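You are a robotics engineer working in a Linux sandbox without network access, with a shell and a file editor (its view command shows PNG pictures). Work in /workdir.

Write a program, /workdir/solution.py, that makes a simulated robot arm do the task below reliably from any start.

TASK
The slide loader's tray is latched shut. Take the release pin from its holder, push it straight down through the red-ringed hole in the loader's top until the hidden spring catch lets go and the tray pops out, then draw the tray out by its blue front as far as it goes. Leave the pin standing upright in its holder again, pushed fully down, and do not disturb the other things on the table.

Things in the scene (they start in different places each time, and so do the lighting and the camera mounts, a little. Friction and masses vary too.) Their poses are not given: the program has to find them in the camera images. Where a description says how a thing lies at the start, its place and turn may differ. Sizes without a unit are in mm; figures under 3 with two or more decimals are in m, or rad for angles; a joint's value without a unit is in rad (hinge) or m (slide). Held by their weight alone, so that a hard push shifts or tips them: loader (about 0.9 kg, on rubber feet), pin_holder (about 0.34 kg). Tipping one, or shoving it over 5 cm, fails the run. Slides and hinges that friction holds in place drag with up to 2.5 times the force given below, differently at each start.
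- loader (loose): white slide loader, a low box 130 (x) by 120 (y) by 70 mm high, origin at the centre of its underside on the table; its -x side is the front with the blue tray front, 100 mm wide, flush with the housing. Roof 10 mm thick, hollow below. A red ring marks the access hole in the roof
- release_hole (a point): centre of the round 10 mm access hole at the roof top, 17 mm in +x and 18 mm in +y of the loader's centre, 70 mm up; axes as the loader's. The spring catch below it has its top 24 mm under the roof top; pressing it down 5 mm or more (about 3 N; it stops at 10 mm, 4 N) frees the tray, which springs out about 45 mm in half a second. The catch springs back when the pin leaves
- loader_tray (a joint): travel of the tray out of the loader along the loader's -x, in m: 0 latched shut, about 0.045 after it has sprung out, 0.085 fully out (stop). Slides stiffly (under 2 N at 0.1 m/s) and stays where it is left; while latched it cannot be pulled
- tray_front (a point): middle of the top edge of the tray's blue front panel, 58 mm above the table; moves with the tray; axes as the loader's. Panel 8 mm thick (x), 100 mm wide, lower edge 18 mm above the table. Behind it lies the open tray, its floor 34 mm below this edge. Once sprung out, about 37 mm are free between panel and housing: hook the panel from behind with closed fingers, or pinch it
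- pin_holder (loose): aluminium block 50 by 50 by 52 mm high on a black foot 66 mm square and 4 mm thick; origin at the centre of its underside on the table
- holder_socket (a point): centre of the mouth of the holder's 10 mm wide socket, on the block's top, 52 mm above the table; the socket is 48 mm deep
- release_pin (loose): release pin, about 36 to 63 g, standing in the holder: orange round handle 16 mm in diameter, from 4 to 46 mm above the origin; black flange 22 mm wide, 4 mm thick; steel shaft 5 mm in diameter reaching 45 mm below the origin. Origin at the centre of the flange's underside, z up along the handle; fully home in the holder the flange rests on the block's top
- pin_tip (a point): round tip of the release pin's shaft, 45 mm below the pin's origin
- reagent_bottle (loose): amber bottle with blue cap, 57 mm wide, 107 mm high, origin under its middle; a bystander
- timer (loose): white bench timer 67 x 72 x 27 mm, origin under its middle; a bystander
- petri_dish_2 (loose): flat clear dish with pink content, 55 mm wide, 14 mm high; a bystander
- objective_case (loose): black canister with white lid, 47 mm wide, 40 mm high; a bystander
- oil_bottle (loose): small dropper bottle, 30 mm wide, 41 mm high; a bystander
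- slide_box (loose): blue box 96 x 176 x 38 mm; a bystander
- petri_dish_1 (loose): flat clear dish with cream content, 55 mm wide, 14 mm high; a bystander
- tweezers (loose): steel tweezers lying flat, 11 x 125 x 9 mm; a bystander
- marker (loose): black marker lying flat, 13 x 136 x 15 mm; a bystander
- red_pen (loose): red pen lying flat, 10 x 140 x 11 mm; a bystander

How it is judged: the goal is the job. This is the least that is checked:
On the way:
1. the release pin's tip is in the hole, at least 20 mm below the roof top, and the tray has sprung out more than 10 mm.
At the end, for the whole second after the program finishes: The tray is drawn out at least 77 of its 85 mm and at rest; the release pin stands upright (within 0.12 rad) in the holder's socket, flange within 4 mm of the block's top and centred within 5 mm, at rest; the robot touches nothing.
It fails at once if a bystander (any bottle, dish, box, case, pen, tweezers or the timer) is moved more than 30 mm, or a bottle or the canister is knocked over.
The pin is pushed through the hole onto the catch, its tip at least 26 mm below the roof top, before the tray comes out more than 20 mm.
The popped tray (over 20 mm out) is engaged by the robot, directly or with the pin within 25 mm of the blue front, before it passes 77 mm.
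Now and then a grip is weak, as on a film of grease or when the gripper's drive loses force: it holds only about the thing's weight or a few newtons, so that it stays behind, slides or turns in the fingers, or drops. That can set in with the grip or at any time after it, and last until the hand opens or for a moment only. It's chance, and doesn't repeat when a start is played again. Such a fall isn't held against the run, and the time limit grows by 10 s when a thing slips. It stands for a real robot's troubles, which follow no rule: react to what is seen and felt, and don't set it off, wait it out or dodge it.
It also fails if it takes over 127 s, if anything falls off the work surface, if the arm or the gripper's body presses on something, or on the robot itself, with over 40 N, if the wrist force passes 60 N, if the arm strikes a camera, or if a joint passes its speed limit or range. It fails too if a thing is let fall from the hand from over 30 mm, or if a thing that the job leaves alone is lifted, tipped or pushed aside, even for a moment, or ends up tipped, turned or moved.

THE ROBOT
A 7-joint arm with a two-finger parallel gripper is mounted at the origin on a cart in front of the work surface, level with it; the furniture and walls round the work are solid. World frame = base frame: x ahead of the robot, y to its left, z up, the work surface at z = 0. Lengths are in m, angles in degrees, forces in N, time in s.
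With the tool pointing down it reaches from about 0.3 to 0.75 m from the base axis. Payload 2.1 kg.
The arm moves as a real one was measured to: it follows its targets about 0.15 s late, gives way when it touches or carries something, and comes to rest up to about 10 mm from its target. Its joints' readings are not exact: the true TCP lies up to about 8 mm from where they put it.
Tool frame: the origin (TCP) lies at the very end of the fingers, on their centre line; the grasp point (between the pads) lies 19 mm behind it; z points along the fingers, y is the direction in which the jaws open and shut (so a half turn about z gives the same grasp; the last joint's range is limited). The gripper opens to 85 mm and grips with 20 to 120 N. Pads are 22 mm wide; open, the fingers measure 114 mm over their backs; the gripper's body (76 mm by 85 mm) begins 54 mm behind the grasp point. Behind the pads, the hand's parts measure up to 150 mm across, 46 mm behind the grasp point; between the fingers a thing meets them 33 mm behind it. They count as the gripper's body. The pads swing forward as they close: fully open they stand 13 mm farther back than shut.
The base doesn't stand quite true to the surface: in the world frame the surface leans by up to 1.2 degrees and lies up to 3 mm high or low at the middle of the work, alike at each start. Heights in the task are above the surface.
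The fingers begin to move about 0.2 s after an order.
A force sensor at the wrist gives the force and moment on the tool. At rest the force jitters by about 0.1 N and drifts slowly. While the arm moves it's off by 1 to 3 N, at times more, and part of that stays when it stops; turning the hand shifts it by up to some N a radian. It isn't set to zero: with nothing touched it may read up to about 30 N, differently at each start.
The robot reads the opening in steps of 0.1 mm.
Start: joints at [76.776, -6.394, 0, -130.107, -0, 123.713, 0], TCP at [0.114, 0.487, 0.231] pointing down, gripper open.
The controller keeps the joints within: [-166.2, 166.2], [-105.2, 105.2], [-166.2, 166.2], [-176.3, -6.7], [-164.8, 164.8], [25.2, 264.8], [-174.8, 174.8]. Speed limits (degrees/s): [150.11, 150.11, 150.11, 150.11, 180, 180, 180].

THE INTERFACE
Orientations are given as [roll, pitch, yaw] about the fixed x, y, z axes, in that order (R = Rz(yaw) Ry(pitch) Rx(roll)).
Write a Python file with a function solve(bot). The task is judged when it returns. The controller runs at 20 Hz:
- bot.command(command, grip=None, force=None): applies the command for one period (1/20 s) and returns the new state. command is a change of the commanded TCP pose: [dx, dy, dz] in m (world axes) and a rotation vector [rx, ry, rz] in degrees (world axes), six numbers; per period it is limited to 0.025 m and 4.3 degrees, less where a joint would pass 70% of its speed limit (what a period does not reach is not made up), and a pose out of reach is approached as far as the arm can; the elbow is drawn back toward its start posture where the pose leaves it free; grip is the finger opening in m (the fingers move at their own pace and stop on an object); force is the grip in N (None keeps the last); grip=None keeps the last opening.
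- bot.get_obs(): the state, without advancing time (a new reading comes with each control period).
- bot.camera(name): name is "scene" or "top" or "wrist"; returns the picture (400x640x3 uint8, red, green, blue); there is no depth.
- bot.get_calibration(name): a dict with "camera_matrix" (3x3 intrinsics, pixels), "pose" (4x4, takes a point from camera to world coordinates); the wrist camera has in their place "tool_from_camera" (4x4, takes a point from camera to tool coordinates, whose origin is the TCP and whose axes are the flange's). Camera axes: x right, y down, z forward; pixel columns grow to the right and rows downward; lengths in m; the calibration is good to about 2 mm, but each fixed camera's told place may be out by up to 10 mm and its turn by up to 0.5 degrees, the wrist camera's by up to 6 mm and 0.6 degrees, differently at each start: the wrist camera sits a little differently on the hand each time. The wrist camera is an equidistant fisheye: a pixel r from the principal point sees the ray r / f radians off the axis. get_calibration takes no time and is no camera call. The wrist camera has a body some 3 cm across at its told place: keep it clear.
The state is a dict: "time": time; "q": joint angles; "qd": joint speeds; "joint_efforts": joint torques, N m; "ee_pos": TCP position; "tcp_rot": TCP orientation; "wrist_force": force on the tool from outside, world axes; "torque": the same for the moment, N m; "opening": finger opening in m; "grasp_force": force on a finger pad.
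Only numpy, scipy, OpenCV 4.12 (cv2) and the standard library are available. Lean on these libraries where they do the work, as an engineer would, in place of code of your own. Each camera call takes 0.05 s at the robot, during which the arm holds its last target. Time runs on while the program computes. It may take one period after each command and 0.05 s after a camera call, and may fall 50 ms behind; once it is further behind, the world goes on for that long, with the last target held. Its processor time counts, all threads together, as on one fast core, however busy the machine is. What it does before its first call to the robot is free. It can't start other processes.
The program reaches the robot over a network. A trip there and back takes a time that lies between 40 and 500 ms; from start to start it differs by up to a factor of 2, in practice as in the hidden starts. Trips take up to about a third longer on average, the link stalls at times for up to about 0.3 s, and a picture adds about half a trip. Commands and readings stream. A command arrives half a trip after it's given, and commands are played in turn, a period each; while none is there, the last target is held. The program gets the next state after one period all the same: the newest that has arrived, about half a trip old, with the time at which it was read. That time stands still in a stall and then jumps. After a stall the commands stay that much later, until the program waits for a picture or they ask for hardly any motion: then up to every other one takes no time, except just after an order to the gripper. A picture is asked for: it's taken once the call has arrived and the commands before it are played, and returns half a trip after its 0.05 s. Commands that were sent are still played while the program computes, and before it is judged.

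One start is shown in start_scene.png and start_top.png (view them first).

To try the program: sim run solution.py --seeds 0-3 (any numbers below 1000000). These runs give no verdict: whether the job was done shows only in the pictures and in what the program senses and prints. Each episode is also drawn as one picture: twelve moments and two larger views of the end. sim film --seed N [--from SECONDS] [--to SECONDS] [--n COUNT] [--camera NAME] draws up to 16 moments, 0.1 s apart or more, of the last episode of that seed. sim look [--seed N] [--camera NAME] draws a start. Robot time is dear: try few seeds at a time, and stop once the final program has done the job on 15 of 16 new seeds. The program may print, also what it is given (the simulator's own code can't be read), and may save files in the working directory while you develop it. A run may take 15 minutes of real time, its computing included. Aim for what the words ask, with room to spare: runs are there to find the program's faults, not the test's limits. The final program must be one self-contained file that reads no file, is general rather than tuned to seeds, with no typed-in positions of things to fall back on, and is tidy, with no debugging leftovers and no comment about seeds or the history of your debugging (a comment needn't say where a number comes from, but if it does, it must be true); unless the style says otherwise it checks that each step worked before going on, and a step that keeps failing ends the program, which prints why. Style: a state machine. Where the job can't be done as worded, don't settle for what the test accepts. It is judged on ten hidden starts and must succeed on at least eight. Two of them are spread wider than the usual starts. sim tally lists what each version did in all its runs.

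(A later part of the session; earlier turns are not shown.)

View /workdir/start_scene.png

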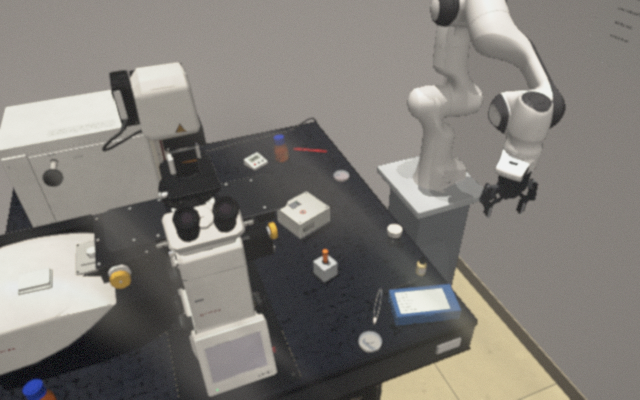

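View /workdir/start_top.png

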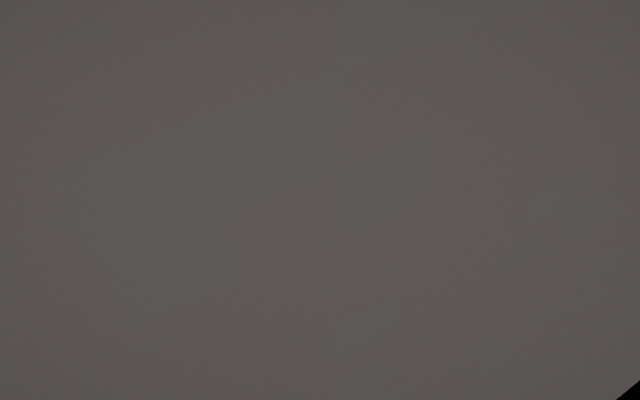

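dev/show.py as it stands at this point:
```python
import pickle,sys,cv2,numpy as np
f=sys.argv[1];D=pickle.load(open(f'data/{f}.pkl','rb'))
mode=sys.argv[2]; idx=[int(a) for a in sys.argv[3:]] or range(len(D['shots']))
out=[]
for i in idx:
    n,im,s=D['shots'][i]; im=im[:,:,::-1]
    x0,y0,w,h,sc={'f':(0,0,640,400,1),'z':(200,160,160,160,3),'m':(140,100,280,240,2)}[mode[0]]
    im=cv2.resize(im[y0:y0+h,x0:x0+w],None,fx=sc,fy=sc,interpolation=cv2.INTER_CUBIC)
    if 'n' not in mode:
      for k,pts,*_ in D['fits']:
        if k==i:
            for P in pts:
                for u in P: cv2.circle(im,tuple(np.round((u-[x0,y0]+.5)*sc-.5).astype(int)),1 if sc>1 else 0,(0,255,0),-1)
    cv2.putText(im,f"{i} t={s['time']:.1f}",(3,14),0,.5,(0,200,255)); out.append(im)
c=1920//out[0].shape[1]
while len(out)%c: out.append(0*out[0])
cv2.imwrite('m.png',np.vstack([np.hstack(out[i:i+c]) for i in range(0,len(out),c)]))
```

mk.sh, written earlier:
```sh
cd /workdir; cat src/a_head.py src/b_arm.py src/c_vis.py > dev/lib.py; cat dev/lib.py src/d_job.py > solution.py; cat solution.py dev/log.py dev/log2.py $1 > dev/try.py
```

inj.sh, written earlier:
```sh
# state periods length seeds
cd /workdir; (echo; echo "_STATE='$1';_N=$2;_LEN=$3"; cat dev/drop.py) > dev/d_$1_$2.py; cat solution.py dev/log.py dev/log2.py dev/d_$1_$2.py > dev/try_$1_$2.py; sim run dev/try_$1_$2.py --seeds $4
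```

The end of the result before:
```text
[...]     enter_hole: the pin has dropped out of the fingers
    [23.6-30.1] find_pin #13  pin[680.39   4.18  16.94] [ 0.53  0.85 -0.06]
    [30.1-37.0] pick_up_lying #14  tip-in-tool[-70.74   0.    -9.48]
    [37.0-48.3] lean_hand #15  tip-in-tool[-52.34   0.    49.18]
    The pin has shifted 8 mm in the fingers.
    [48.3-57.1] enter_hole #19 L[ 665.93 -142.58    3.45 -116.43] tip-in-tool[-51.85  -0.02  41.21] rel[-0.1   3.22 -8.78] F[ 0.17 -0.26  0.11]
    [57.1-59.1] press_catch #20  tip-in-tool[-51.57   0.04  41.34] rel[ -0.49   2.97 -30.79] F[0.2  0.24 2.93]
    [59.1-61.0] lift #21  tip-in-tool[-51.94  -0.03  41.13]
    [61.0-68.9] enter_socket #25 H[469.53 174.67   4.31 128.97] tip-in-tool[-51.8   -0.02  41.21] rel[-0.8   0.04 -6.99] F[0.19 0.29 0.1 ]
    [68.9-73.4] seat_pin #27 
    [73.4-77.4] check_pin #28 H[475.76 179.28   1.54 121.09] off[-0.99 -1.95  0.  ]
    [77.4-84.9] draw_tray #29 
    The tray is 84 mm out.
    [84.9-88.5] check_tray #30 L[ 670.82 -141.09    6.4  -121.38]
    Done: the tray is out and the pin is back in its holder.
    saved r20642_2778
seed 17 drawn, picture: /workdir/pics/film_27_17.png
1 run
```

```bash
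cd /workdir; python3 dev/show.py r20587_2769 m 12 14 15 16 18 19 20 21 22; python3 -c "
import numpy as np,pickle
np.set_printoptions(precision=2,suppress=True,linewidth=170)
D=pickle.load(open('data/r20587_2769.pkl','rb'))
for k in D['fits']:
    if 12<=k[0]: print(k[0],k[2]*1e3,k[3],D['shots'][k[0]][2]['opening'],D['shots'][k[0]][2]['grasp_force'])"; sim film --seed 15 --from 25.8 --to 31 --n 12 --camera wrist
```

View /workdir/m.png

View /workdir/pics/film_27_17.png

```text
15 [  2.07  -1.    -3.42 -38.32   9.4 ] [0.62 1.   0.   0.  ] 0.08498700000000001 0.0
16 [-1.16  1.52 -0.  ] [0.44 0.   0.58 0.08] 0.042028 0.0
19 [  0.67  -1.51  -9.08 -42.5  165.1 ] [0.5  1.   0.   0.08] 0.08498700000000001 0.0
20 [0.18 0.92 0.  ] [0.38 0.   1.   0.67] 0.042028 0.0
21 [-0.14  0.01 -1.25 -3.25  3.33] [0.5  0.   1.   0.36] 0.014231 58.23192000389099
21 [  0.14  -0.53   3.64 -34.66  22.64] [0.88 0.   1.   0.64] 0.014231 58.23192000389099
22 [-0.14  0.04 -1.12 -3.11  3.96] [0.38 0.   1.   0.36] 0.014231 58.31079840660095
22 [  0.12  -0.51   3.7  -35.89  26.63] [0.88 0.   1.   0.64] 0.014231 58.31079840660095
23 [-0.13  0.01 -1.11 -3.21  3.61] [0.38 0.   1.   0.36] 0.014231 58.309704065322876
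23 [  0.12  -0.51   3.7  -36.17  26.58] [0.88 0.   1.   0.58] 0.014231 58.309704065322876
picture: /workdir/pics/part_1_15.png
```

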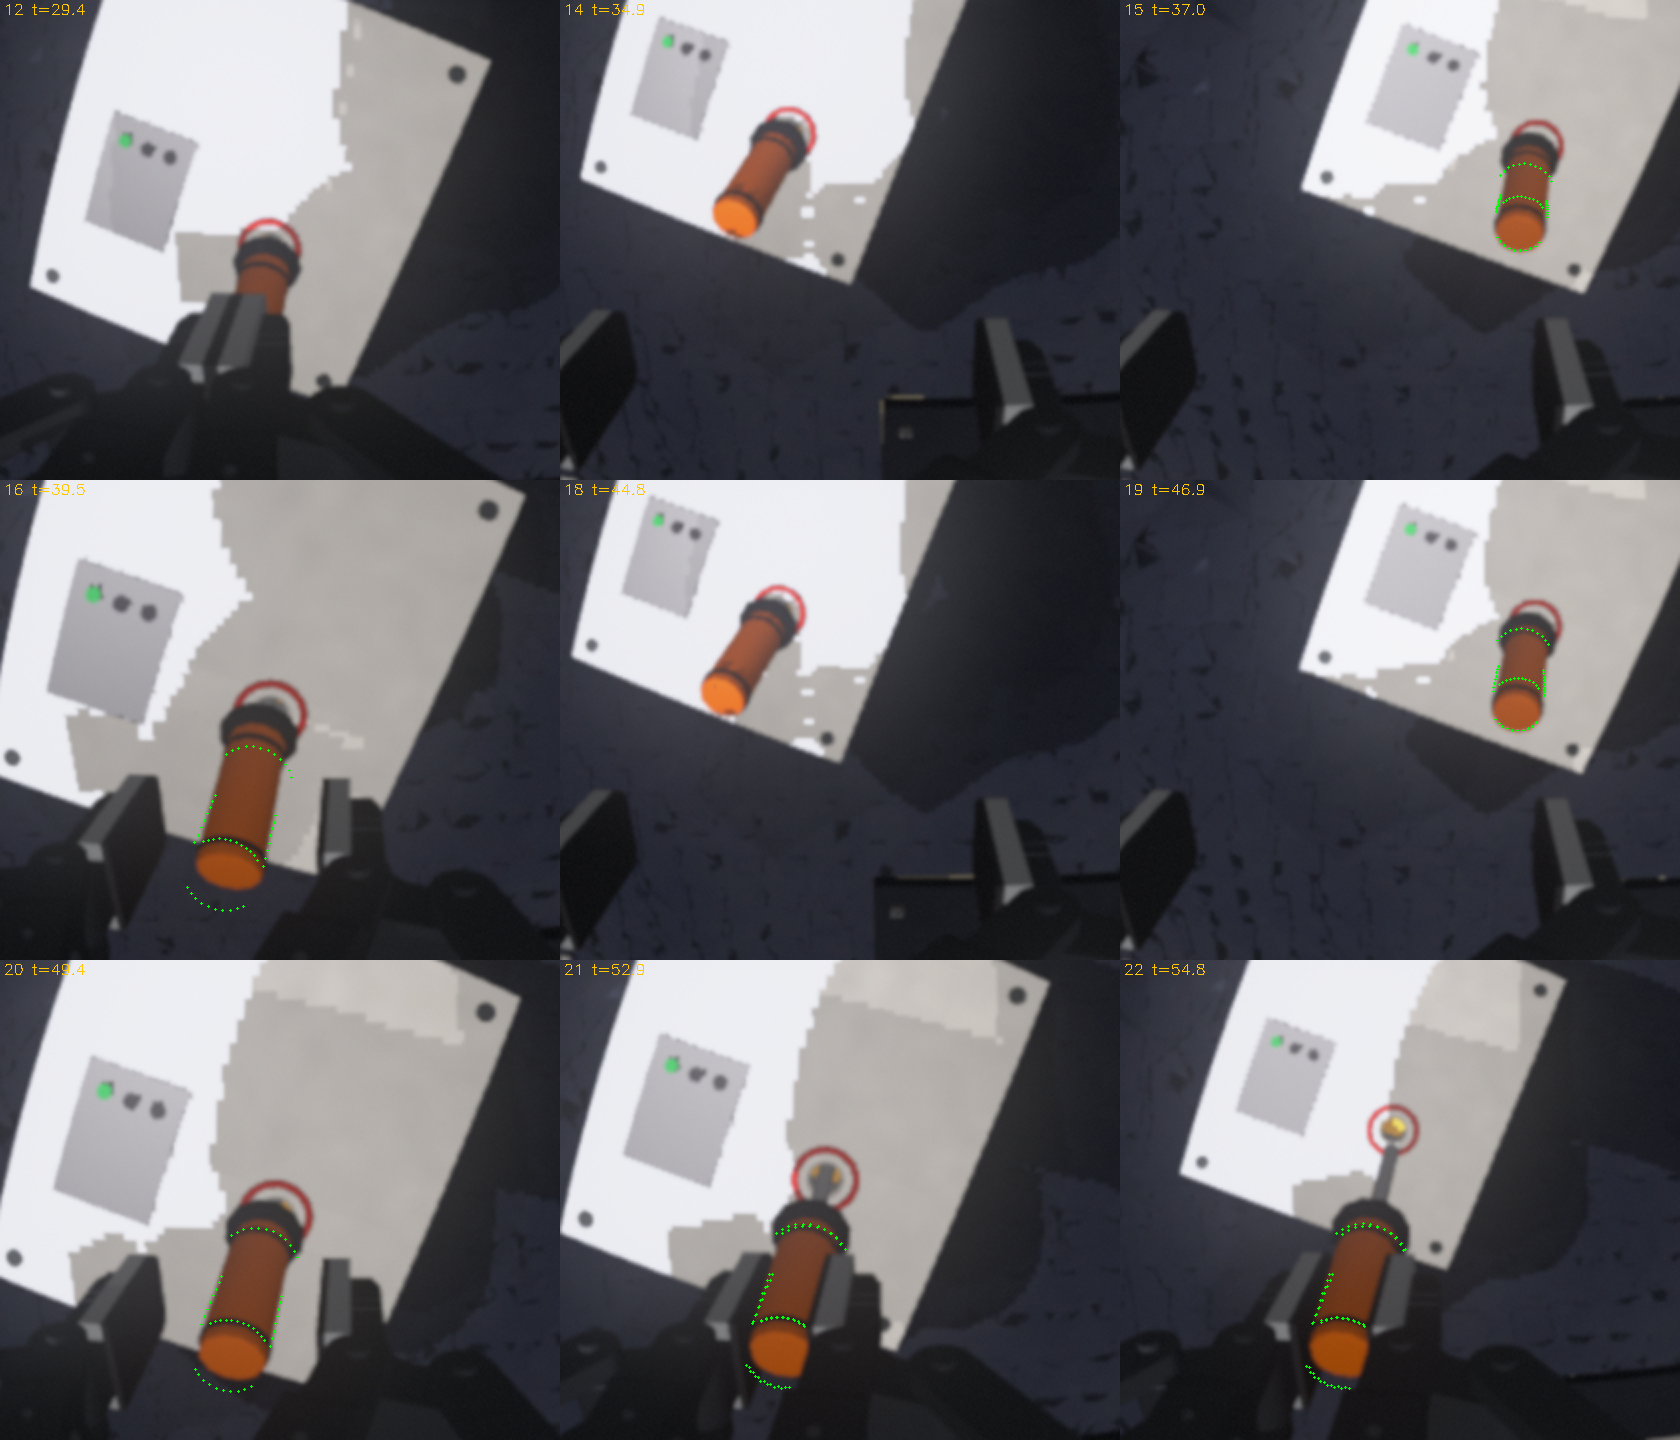

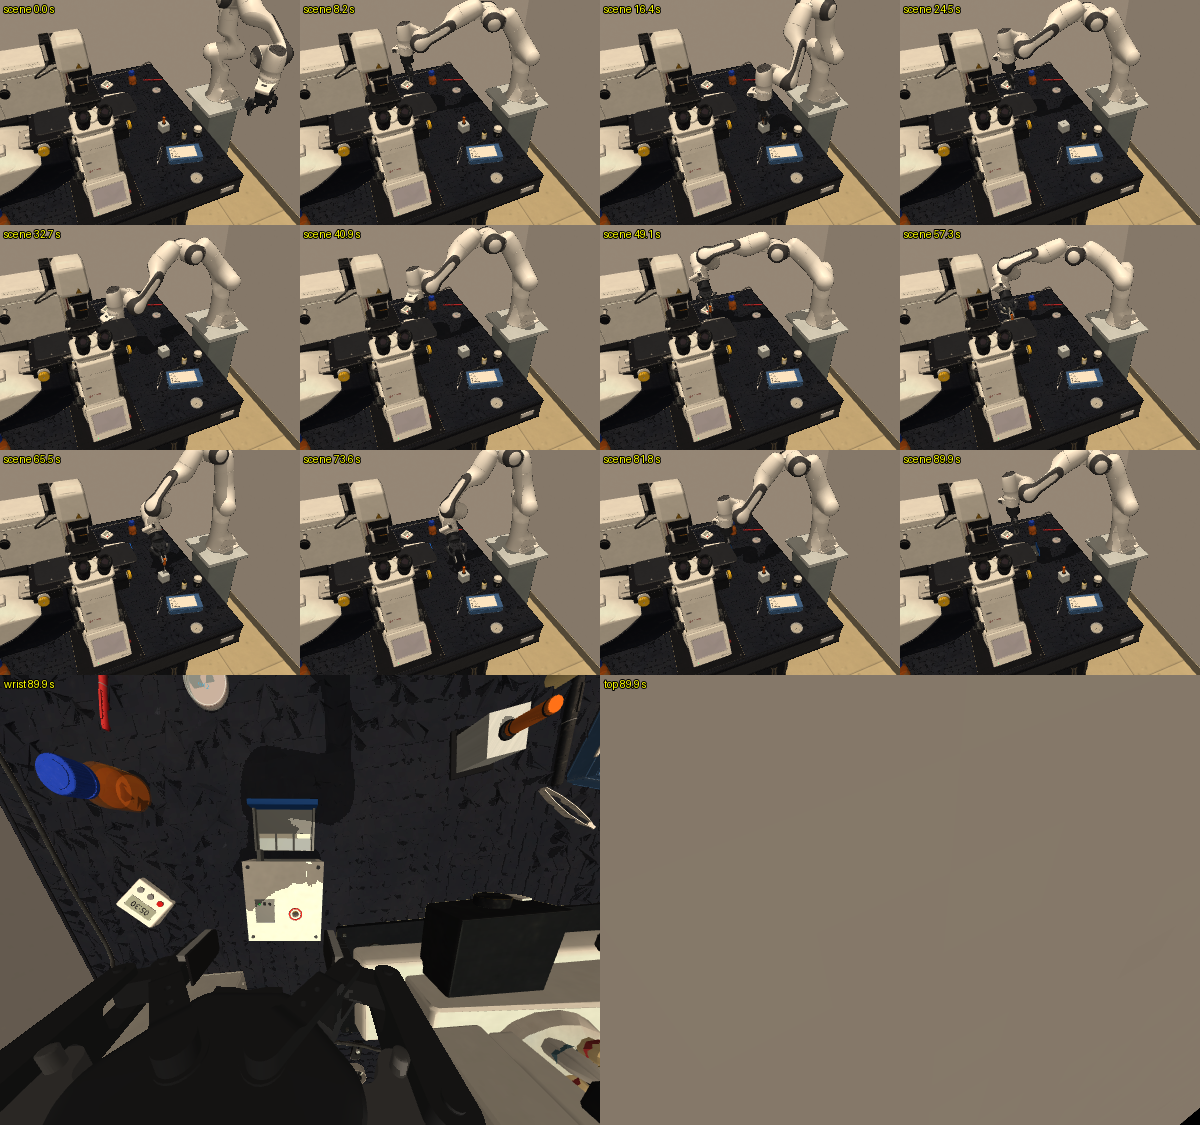

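```bash
cd /workdir; cat > dev/t11.py <<'E'
import pickle,sys,glob,os; sys.path.insert(0,'dev')
from lib import *
np.set_printoptions(precision=2,suppress=True,linewidth=170)
seen=set()
for f in sorted(glob.glob('data/r*.pkl')):
    D=pickle.load(open(f,'rb'));F=D['fits']
    if len(D['shots'])<9: continue
    key=round(F[0][2][0]*1e3,0),round(F[0][2][1]*1e3,0),round(F[1][2][0]*1e2)
    if key in seen: continue
    seen.add(key);row=[]
    for k,pts,*_ in F:
        if k in(5,7,8,10,11,12,21) and len(pts) in(4,7) and len(pts[0])>3 and len(pts[2])>3:
            u=(pts[0].mean(0)*.6+.4*pts[2].mean(0)).astype(int)+[5,0];r,g,b=D['shots'][k][1][u[1]-2:u[1]+3,u[0]-1:u[0]+2].reshape(-1,3).mean(0)
            row.append(f'{r:.0f},{g:.0f},{b:.0f}({b/r:.2f},{(g-b)/(r-b):.2f})')
    print(os.path.basename(f),*row[:5])
D=pickle.load(open('data/r20587_2769.pkl','rb'))
for i,(u,v) in((14,(240,187)),(15,(343,195)),(16,(262,255)),(22,(257,260))): print(D['shots'][i][1][v-1:v+2,u-1:u+2].reshape(-1,3).mean(0))
print(D['shots'][0][1][150,380],D['shots'][2][1][60:130:10,60:130:10].reshape(-1,3).max(0))
E
python3 dev/t11.py
```

```text
r17193_1663.pkl 128,61,14(0.11,0.42)
r17933_1901.pkl 236,121,26(0.11,0.45)
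r17954_1899.pkl 120,58,9(0.08,0.44)
r17980_1897.pkl 140,74,37(0.26,0.36)
r18502_2078.pkl 227,111,16(0.07,0.45) 175,81,8(0.05,0.44) 125,56,4(0.03,0.43) 125,56,4(0.03,0.43)
r18508_2080.pkl 231,117,19(0.08,0.46) 198,95,15(0.07,0.44) 163,77,9(0.06,0.44) 168,79,10(0.06,0.44)
r18539_2077.pkl 247,140,33(0.13,0.50) 247,140,33(0.13,0.50) 248,141,32(0.13,0.51) 248,141,32(0.13,0.51) 240,131,29(0.12,0.48)
r18943_2326.pkl 140,67,11(0.08,0.43) 134,63,8(0.06,0.43)
r18949_2325.pkl 104,56,32(0.31,0.34) 107,54,25(0.23,0.36)
r20057_2602.pkl 239,133,29(0.12,0.49) 223,116,22(0.10,0.47) 116,57,7(0.06,0.46) 131,65,8(0.06,0.46) 133,66,8(0.06,0.46)
r20090_2604.pkl 245,144,66(0.27,0.43) 247,142,59(0.24,0.44) 163,82,31(0.19,0.39) 168,86,35(0.21,0.38) 175,89,36(0.21,0.38)
r20587_2769.pkl 127,70,42(0.33,0.33) 126,66,35(0.28,0.34) 96,53,35(0.36,0.29) 97,55,38(0.39,0.28) 112,59,34(0.30,0.32)
r20605_2772.pkl 125,65,26(0.21,0.39) 133,69,24(0.18,0.41) 110,62,32(0.29,0.38) 111,62,34(0.30,0.37) 111,63,34(0.31,0.38)
r20642_2778.pkl 122,56,7(0.06,0.43) 109,49,5(0.05,0.43) 175,79,3(0.02,0.44)
r20667_2773.pkl 222,121,61(0.27,0.37) 194,103,48(0.25,0.38) 105,60,36(0.35,0.34) 104,59,35(0.34,0.34) 105,59,35(0.33,0.35)
[152.44  86.56  63.44]
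[132.56  75.78  51.67]
[122.44  65.56  36.89]
[112.    58.11  31.  ]
[208 193 158] [89 52 64]
```

```bash
cd /workdir && cat mk.sh inj.sh && wc -l src/* && cat src/a_head.py src/b_arm.py
```

```bash
cd /workdir && cat src/c_vis.py
```

```bash
cd /workdir && cat src/d_job.py
```

```bash
cd /workdir && cat dev/log.py dev/log2.py dev/show.py; ls -t data | head -40; sim tally
```

```text
cd /workdir; cat src/a_head.py src/b_arm.py src/c_vis.py > dev/lib.py; cat dev/lib.py src/d_job.py > solution.py; cat solution.py dev/log.py dev/log2.py $1 > dev/try.py
# state periods length seeds
cd /workdir; (echo; echo "_STATE='$1';_N=$2;_LEN=$3"; cat dev/drop.py) > dev/d_$1_$2.py; cat solution.py dev/log.py dev/log2.py dev/d_$1_$2.py > dev/try_$1_$2.py; sim run dev/try_$1_$2.py --seeds $4
  118 src/a_head.py
  183 src/b_arm.py
  458 src/c_vis.py
  451 src/d_job.py
 1210 total
"""Unlatch the slide loader with its release pin, put the pin back and draw the tray out.

Everything is located with the wrist camera, by fitting the known shapes to edges in the
picture. The camera's mount is first calibrated on the finger pads. The arm is driven with a
feed-forward of its joint friction. The job itself is the state machine in class Job.
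Lengths are in m and angles in rad unless marked otherwise.
"""
from collections import Counter, namedtuple

import cv2
import numpy as np
from scipy.spatial.transform import Rotation

cv2.setNumThreads(1)

MM = 1e-3
X, Y, Z = np.eye(3)
PERIOD = 0.05

# Loader, in its own frame
ROOF_HALF = (0.065, 0.060)
HOLE = np.array([0.017, 0.018, 0.070])
RING_RADIUS = 0.0093
CATCH_STOP = 0.034          # depth under the roof top at which the catch bottoms out
PANEL_TOP = 0.058
PANEL_THICKNESS = 0.008
TRAY_STROKE = 0.085

# Holder and pin, each in its own frame
BLOCK_HALF = 0.025
SOCKET = np.array([0.0, 0.0, 0.052])
BORE_RADIUS = 0.005
HANDLE_RADIUS, HANDLE_TOP = 0.008, 0.046
CAP_RADIUS, GROOVE_HEIGHT = 0.0073, 0.0416
FLANGE_RADIUS, FLANGE_TOP = 0.011, 0.004
SHAFT_RADIUS, SHAFT_LENGTH = 0.0025, 0.045
TIP = -SHAFT_LENGTH * Z
HANDLE_MIDDLE = 0.025 * Z

# Hand
PAD_HALF_WIDTH = 0.011
FULL_OPENING = 0.085


class StepFailed(Exception):
    """A step's check did not pass."""


class PinLost(StepFailed):
    """The pin is not, or not firmly, in the hand."""


# ---------------------------------------------------------------- geometry

def norm(v):
    return np.linalg.norm(v, axis=-1)


def unit(v):
    return v / norm(v)[..., None]


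def turn(rotvec):
    return cv2.Rodrigues(np.asarray(rotvec, float))[0]


def pose(rotation, position):
    frame = np.eye(4)
    frame[:3, :3], frame[:3, 3] = rotation, position
    return frame


def flat_pose(x, y, z, yaw):
    return pose(turn(yaw * Z), [x, y, z])


def apply(frame, points):
    return points @ frame[:3, :3].T + frame[:3, 3]


def twist(start, end):
    """Displacement and rotation vector, in world axes, that take one pose to another."""
    rotvec = Rotation.from_matrix(end[:3, :3] @ start[:3, :3].T).as_rotvec()
    return np.r_[end[:3, 3] - start[:3, 3], rotvec]


def displaced(frame, step):
    return pose(turn(step[3:]) @ frame[:3, :3], frame[:3, 3] + step[:3])


def shifted(frame, offset):
    return pose(frame[:3, :3], frame[:3, 3] + offset)


def hand_down(position, yaw=0.0):
    return pose(turn(yaw * Z) @ np.diag([1.0, -1.0, -1.0]), position)


def swing(start, end):
    """The least rotation that takes one direction to another."""
    axis = np.cross(start, end)
    return turn(axis * np.arctan2(norm(axis), start @ end) / (norm(axis) + 1e-12))


def angle_between(a, b):
    return np.arccos(np.clip(a @ b, -1, 1))


def tool_pose(state):
    rotation = Rotation.from_euler("xyz", state["tcp_rot"], degrees=True).as_matrix()
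    return pose(rotation, state["ee_pos"])


def pad_end(opening):
    """Tool z at which the pads' grey sides end in the picture, a little short of the tips."""
    return -0.0065 - 0.0127 * (opening / FULL_OPENING) ** 2


# ---------------------------------------------------------------- arm

class Arm:
    """Straight-line moves of the TCP.

    The arm is a spring between target and joints, and each joint sticks until the spring's
    torque beats its friction. So the target is led by just the stretch that supplies this
    torque to the joints that have to turn.
    """

    LINKS = [(0, 0.333, 0), (0, 0, -90), (0, 0.316, 90), (0.0825, 0, 90),
             (-0.0825, 0.384, -90), (0, 0, 90), (0.088, 0, 90)]  # a, d, alpha (degrees)
    FLANGE, TOOL = 0.107, 0.2804  # along the last joint's axis
    JOINT_STIFFNESS = np.diag([40.0, 30, 50, 25, 35, 25, 10])
    FLANGE_STIFFNESS = np.diag([750.0, 750, 750, 15, 15, 15])
    FRICTION = np.array([0.92, 1.27, 0.42, 0.63, 0.85, 0.85, 0.35])
    BIAS = np.array([-0.32, -0.78, -0.05, 0.44, 0.03, 0.11, 0.02])
    JOINT_STEP = 0.55 * np.radians([150] * 4 + [180] * 3) * PERIOD  # short of the controller's cap

    def __init__(self, bot):
        self.bot = bot
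        self.state = bot.get_obs()
        self.target = self.reference = self.pose
        self.joints = np.radians(self.state["q"])  # where the commands sent so far will put them
        self.heading = np.zeros(7)  # the way each joint was last driven
        self.trim = np.zeros(7)     # torque it took beyond the model
        self.load = 0.0             # weight in the hand
        self.trip = 0.5
        self.order = {}
        self.at_rest = True

    @property
    def pose(self):
        return tool_pose(self.state)

    @property
    def force(self):
        return self.state["wrist_force"]

    @classmethod
    def kinematics(cls, q):
        """TCP pose, TCP Jacobian and flange Jacobian."""
        frame, frames = np.eye(4), []
        for (a, d, alpha), angle in zip(cls.LINKS, q):
            frame = frame @ pose(turn(np.radians(alpha) * X), a * X) @ flat_pose(0, 0, d, angle)
            frames.append(frame)
        axes, origins = np.array(frames)[:, :3, 2], np.array(frames)[:, :3, 3]
        jacobians = [np.c_[np.cross(axes, apply(frame, reach * Z) - origins), axes].T
                     for reach in (cls.TOOL, cls.FLANGE)]
        return frame @ flat_pose(0, 0, cls.TOOL, 0), *jacobians

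    def _model(self):
        _, jacobian, flange = self.kinematics(self.joints)
        return jacobian, self.JOINT_STIFFNESS + flange.T @ self.FLANGE_STIFFNESS @ flange

    def _torque(self, jacobian):
        return self.BIAS + self.FRICTION * self.heading + self.load * jacobian[2]

    def _send(self, step=np.zeros(6)):
        self.state = self.bot.command(np.r_[step[:3], np.degrees(step[3:])], **self.order)
        self.target, self.order = displaced(self.target, step), {}

    def _headings(self, jacobian, way, pace):
        """The way each joint turns while the TCP covers `way` at `pace` shares of it a second."""
        turns = np.linalg.pinv(jacobian) @ way
        heading = np.clip(turns / np.radians(0.04), -1, 1)
        # The controller draws joint 3 back to zero, which keeps other joints slipping too.
        elbow = np.radians(self.state["q"][2])
        free = np.linalg.svd(jacobian)[2][-1]
        drift = -elbow * free * free[2] / max(free[2] ** 2, 0.05)
        if abs(elbow) < np.radians(1.5):
            pace = 1.0
        drifting = (abs(drift) > np.radians(0.5)) & (abs(turns) * pace < 0.3 * abs(drift))
        return np.where(drifting, np.sign(drift), heading)

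    def _follow(self, start, way, speed):
        """Stream a smooth move, yielding after each period."""
        length = max(norm(way[:3]), norm(way[3:] * [0.34, 0.34, 0.29]))
        duration = max(0.15, length / speed, 2.2 * np.sqrt(length))
        count = int(np.ceil(duration / PERIOD))
        if self.at_rest:
            self.joints = np.radians(self.state["q"])
        self.at_rest = False
        for u in np.arange(1, count + 1) / count:
            jacobian, stiffness = self._model()
            heading = self._headings(jacobian, way, 6 * u * (1 - u) / duration)
            self.trim[heading * self.heading < 0.5] = 0
            self.heading = heading
            lead = jacobian @ np.linalg.solve(stiffness, self._torque(jacobian) + self.trim)
            self.reference = displaced(start, way * u * u * (3 - 2 * u))
            excess = np.inf
            while excess > 1:
                step = twist(self.target, displaced(self.reference, lead))
                turns = np.linalg.pinv(jacobian) @ step
                excess = max(1.0, norm(step[:3]) / 0.024, norm(step[3:]) / np.radians(4.2),
                             *abs(turns) / self.JOINT_STEP)
                self.joints = self.joints + turns / excess
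                self._send(step / excess)
                yield

    def move(self, goal, speed=0.25, force_limit=10.0):
        """Move at a mean `speed`; give way and fail if something pushes back too hard."""
        start = self.pose if self.at_rest else self.reference
        way = twist(start, goal)
        if abs(way[5]) > np.pi / 3 and abs(self.state["q"][6] - np.degrees(way[5])) > 185:
            way[3:] *= 1 - 2 * np.pi / norm(way[3:])  # the last joint must go the long way round
        before = self.force
        for _ in self._follow(start, way, speed):
            if norm(self.force - before) > force_limit + 4 * norm(way[3:]):
                retreat = shifted(self.pose, -5 * MM * way[:3] / max(norm(way[:3]), MM))
                list(self._follow(self.reference, twist(self.reference, retreat), 0.3))
                self.settle()
                raise StepFailed("the hand ran into something")

    def _hold(self, delay, key):
        """Keep the target until the reading `key` is steady, `delay` or more after it arrived."""
        due = self.state["time"] + self.trip + delay
        readings = {}
        for _ in range(70):
            self._send()
            readings[self.state["time"]] = np.atleast_1d(self.state[key])
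            recent = list(readings.values())[-4:]
            if self.state["time"] >= due and len(recent) == 4 \
                    and norm(recent[-1] - recent[0]) < 0.25 * MM:
                return

    def settle(self):
        if not self.at_rest:
            self._hold(0.25, "ee_pos")
        self.at_rest = True

    def _learn_friction(self):
        """At rest in free space the spring's torque shows what the friction really is."""
        self.joints = np.radians(self.state["q"])
        jacobian, stiffness = self._model()
        spring = stiffness @ np.linalg.pinv(jacobian) @ twist(self.pose, self.target)
        # More than friction can bear means that the controller's target is not where we think.
        possible = np.clip(spring, self.BIAS - 1.6 * self.FRICTION, self.BIAS + 1.6 * self.FRICTION)
        self.target = displaced(self.target, jacobian @ np.linalg.solve(stiffness, possible - spring))
        self.trim = np.clip(possible - self._torque(jacobian), -0.5, 0.5)

    def place(self, goal, speed, tolerance):
        """Move through free space and correct until the TCP rests at the goal."""
        for _ in range(4):
            self.move(goal, speed)
            self.settle()
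            self._learn_friction()
            error = norm(twist(self.pose, goal)[:3] * [1, 1, 0.4])
            if error < tolerance:
                return
            if error > 15 * MM:
                break
        if error > tolerance + 2 * MM:
            raise StepFailed(f"the arm stays {error / MM:.0f} mm off its goal")

    def grip(self, opening, force=None):
        """Order the fingers with the next command."""
        self.order = {"grip": opening, "force": force}

    def grip_and_wait(self, opening, force=None):
        self.grip(opening, force)
        self._hold(0.35, "opening")

    def close_gently(self, width, force):
        """Shut the fingers on a thing of the given width, slowly over the last stretch."""
        for opening in width + np.arange(9, -2, -1.2) * MM:
            self.grip(opening, force)
            self._send()
        self.grip_and_wait(0.0, force)

    def picture(self):
        """A wrist picture. It is taken once all commands are played, so a short pause will do."""
        if not self.at_rest:
            for _ in range(7):
                self._send()
            self.at_rest = True
        asked = self.state["time"]
        image = self.bot.camera("wrist")
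        self.state = self.bot.get_obs()
        self.trip = np.clip((self.state["time"] - asked) / 1.3, 0.8 * self.trip, self.trip)
        return image
```

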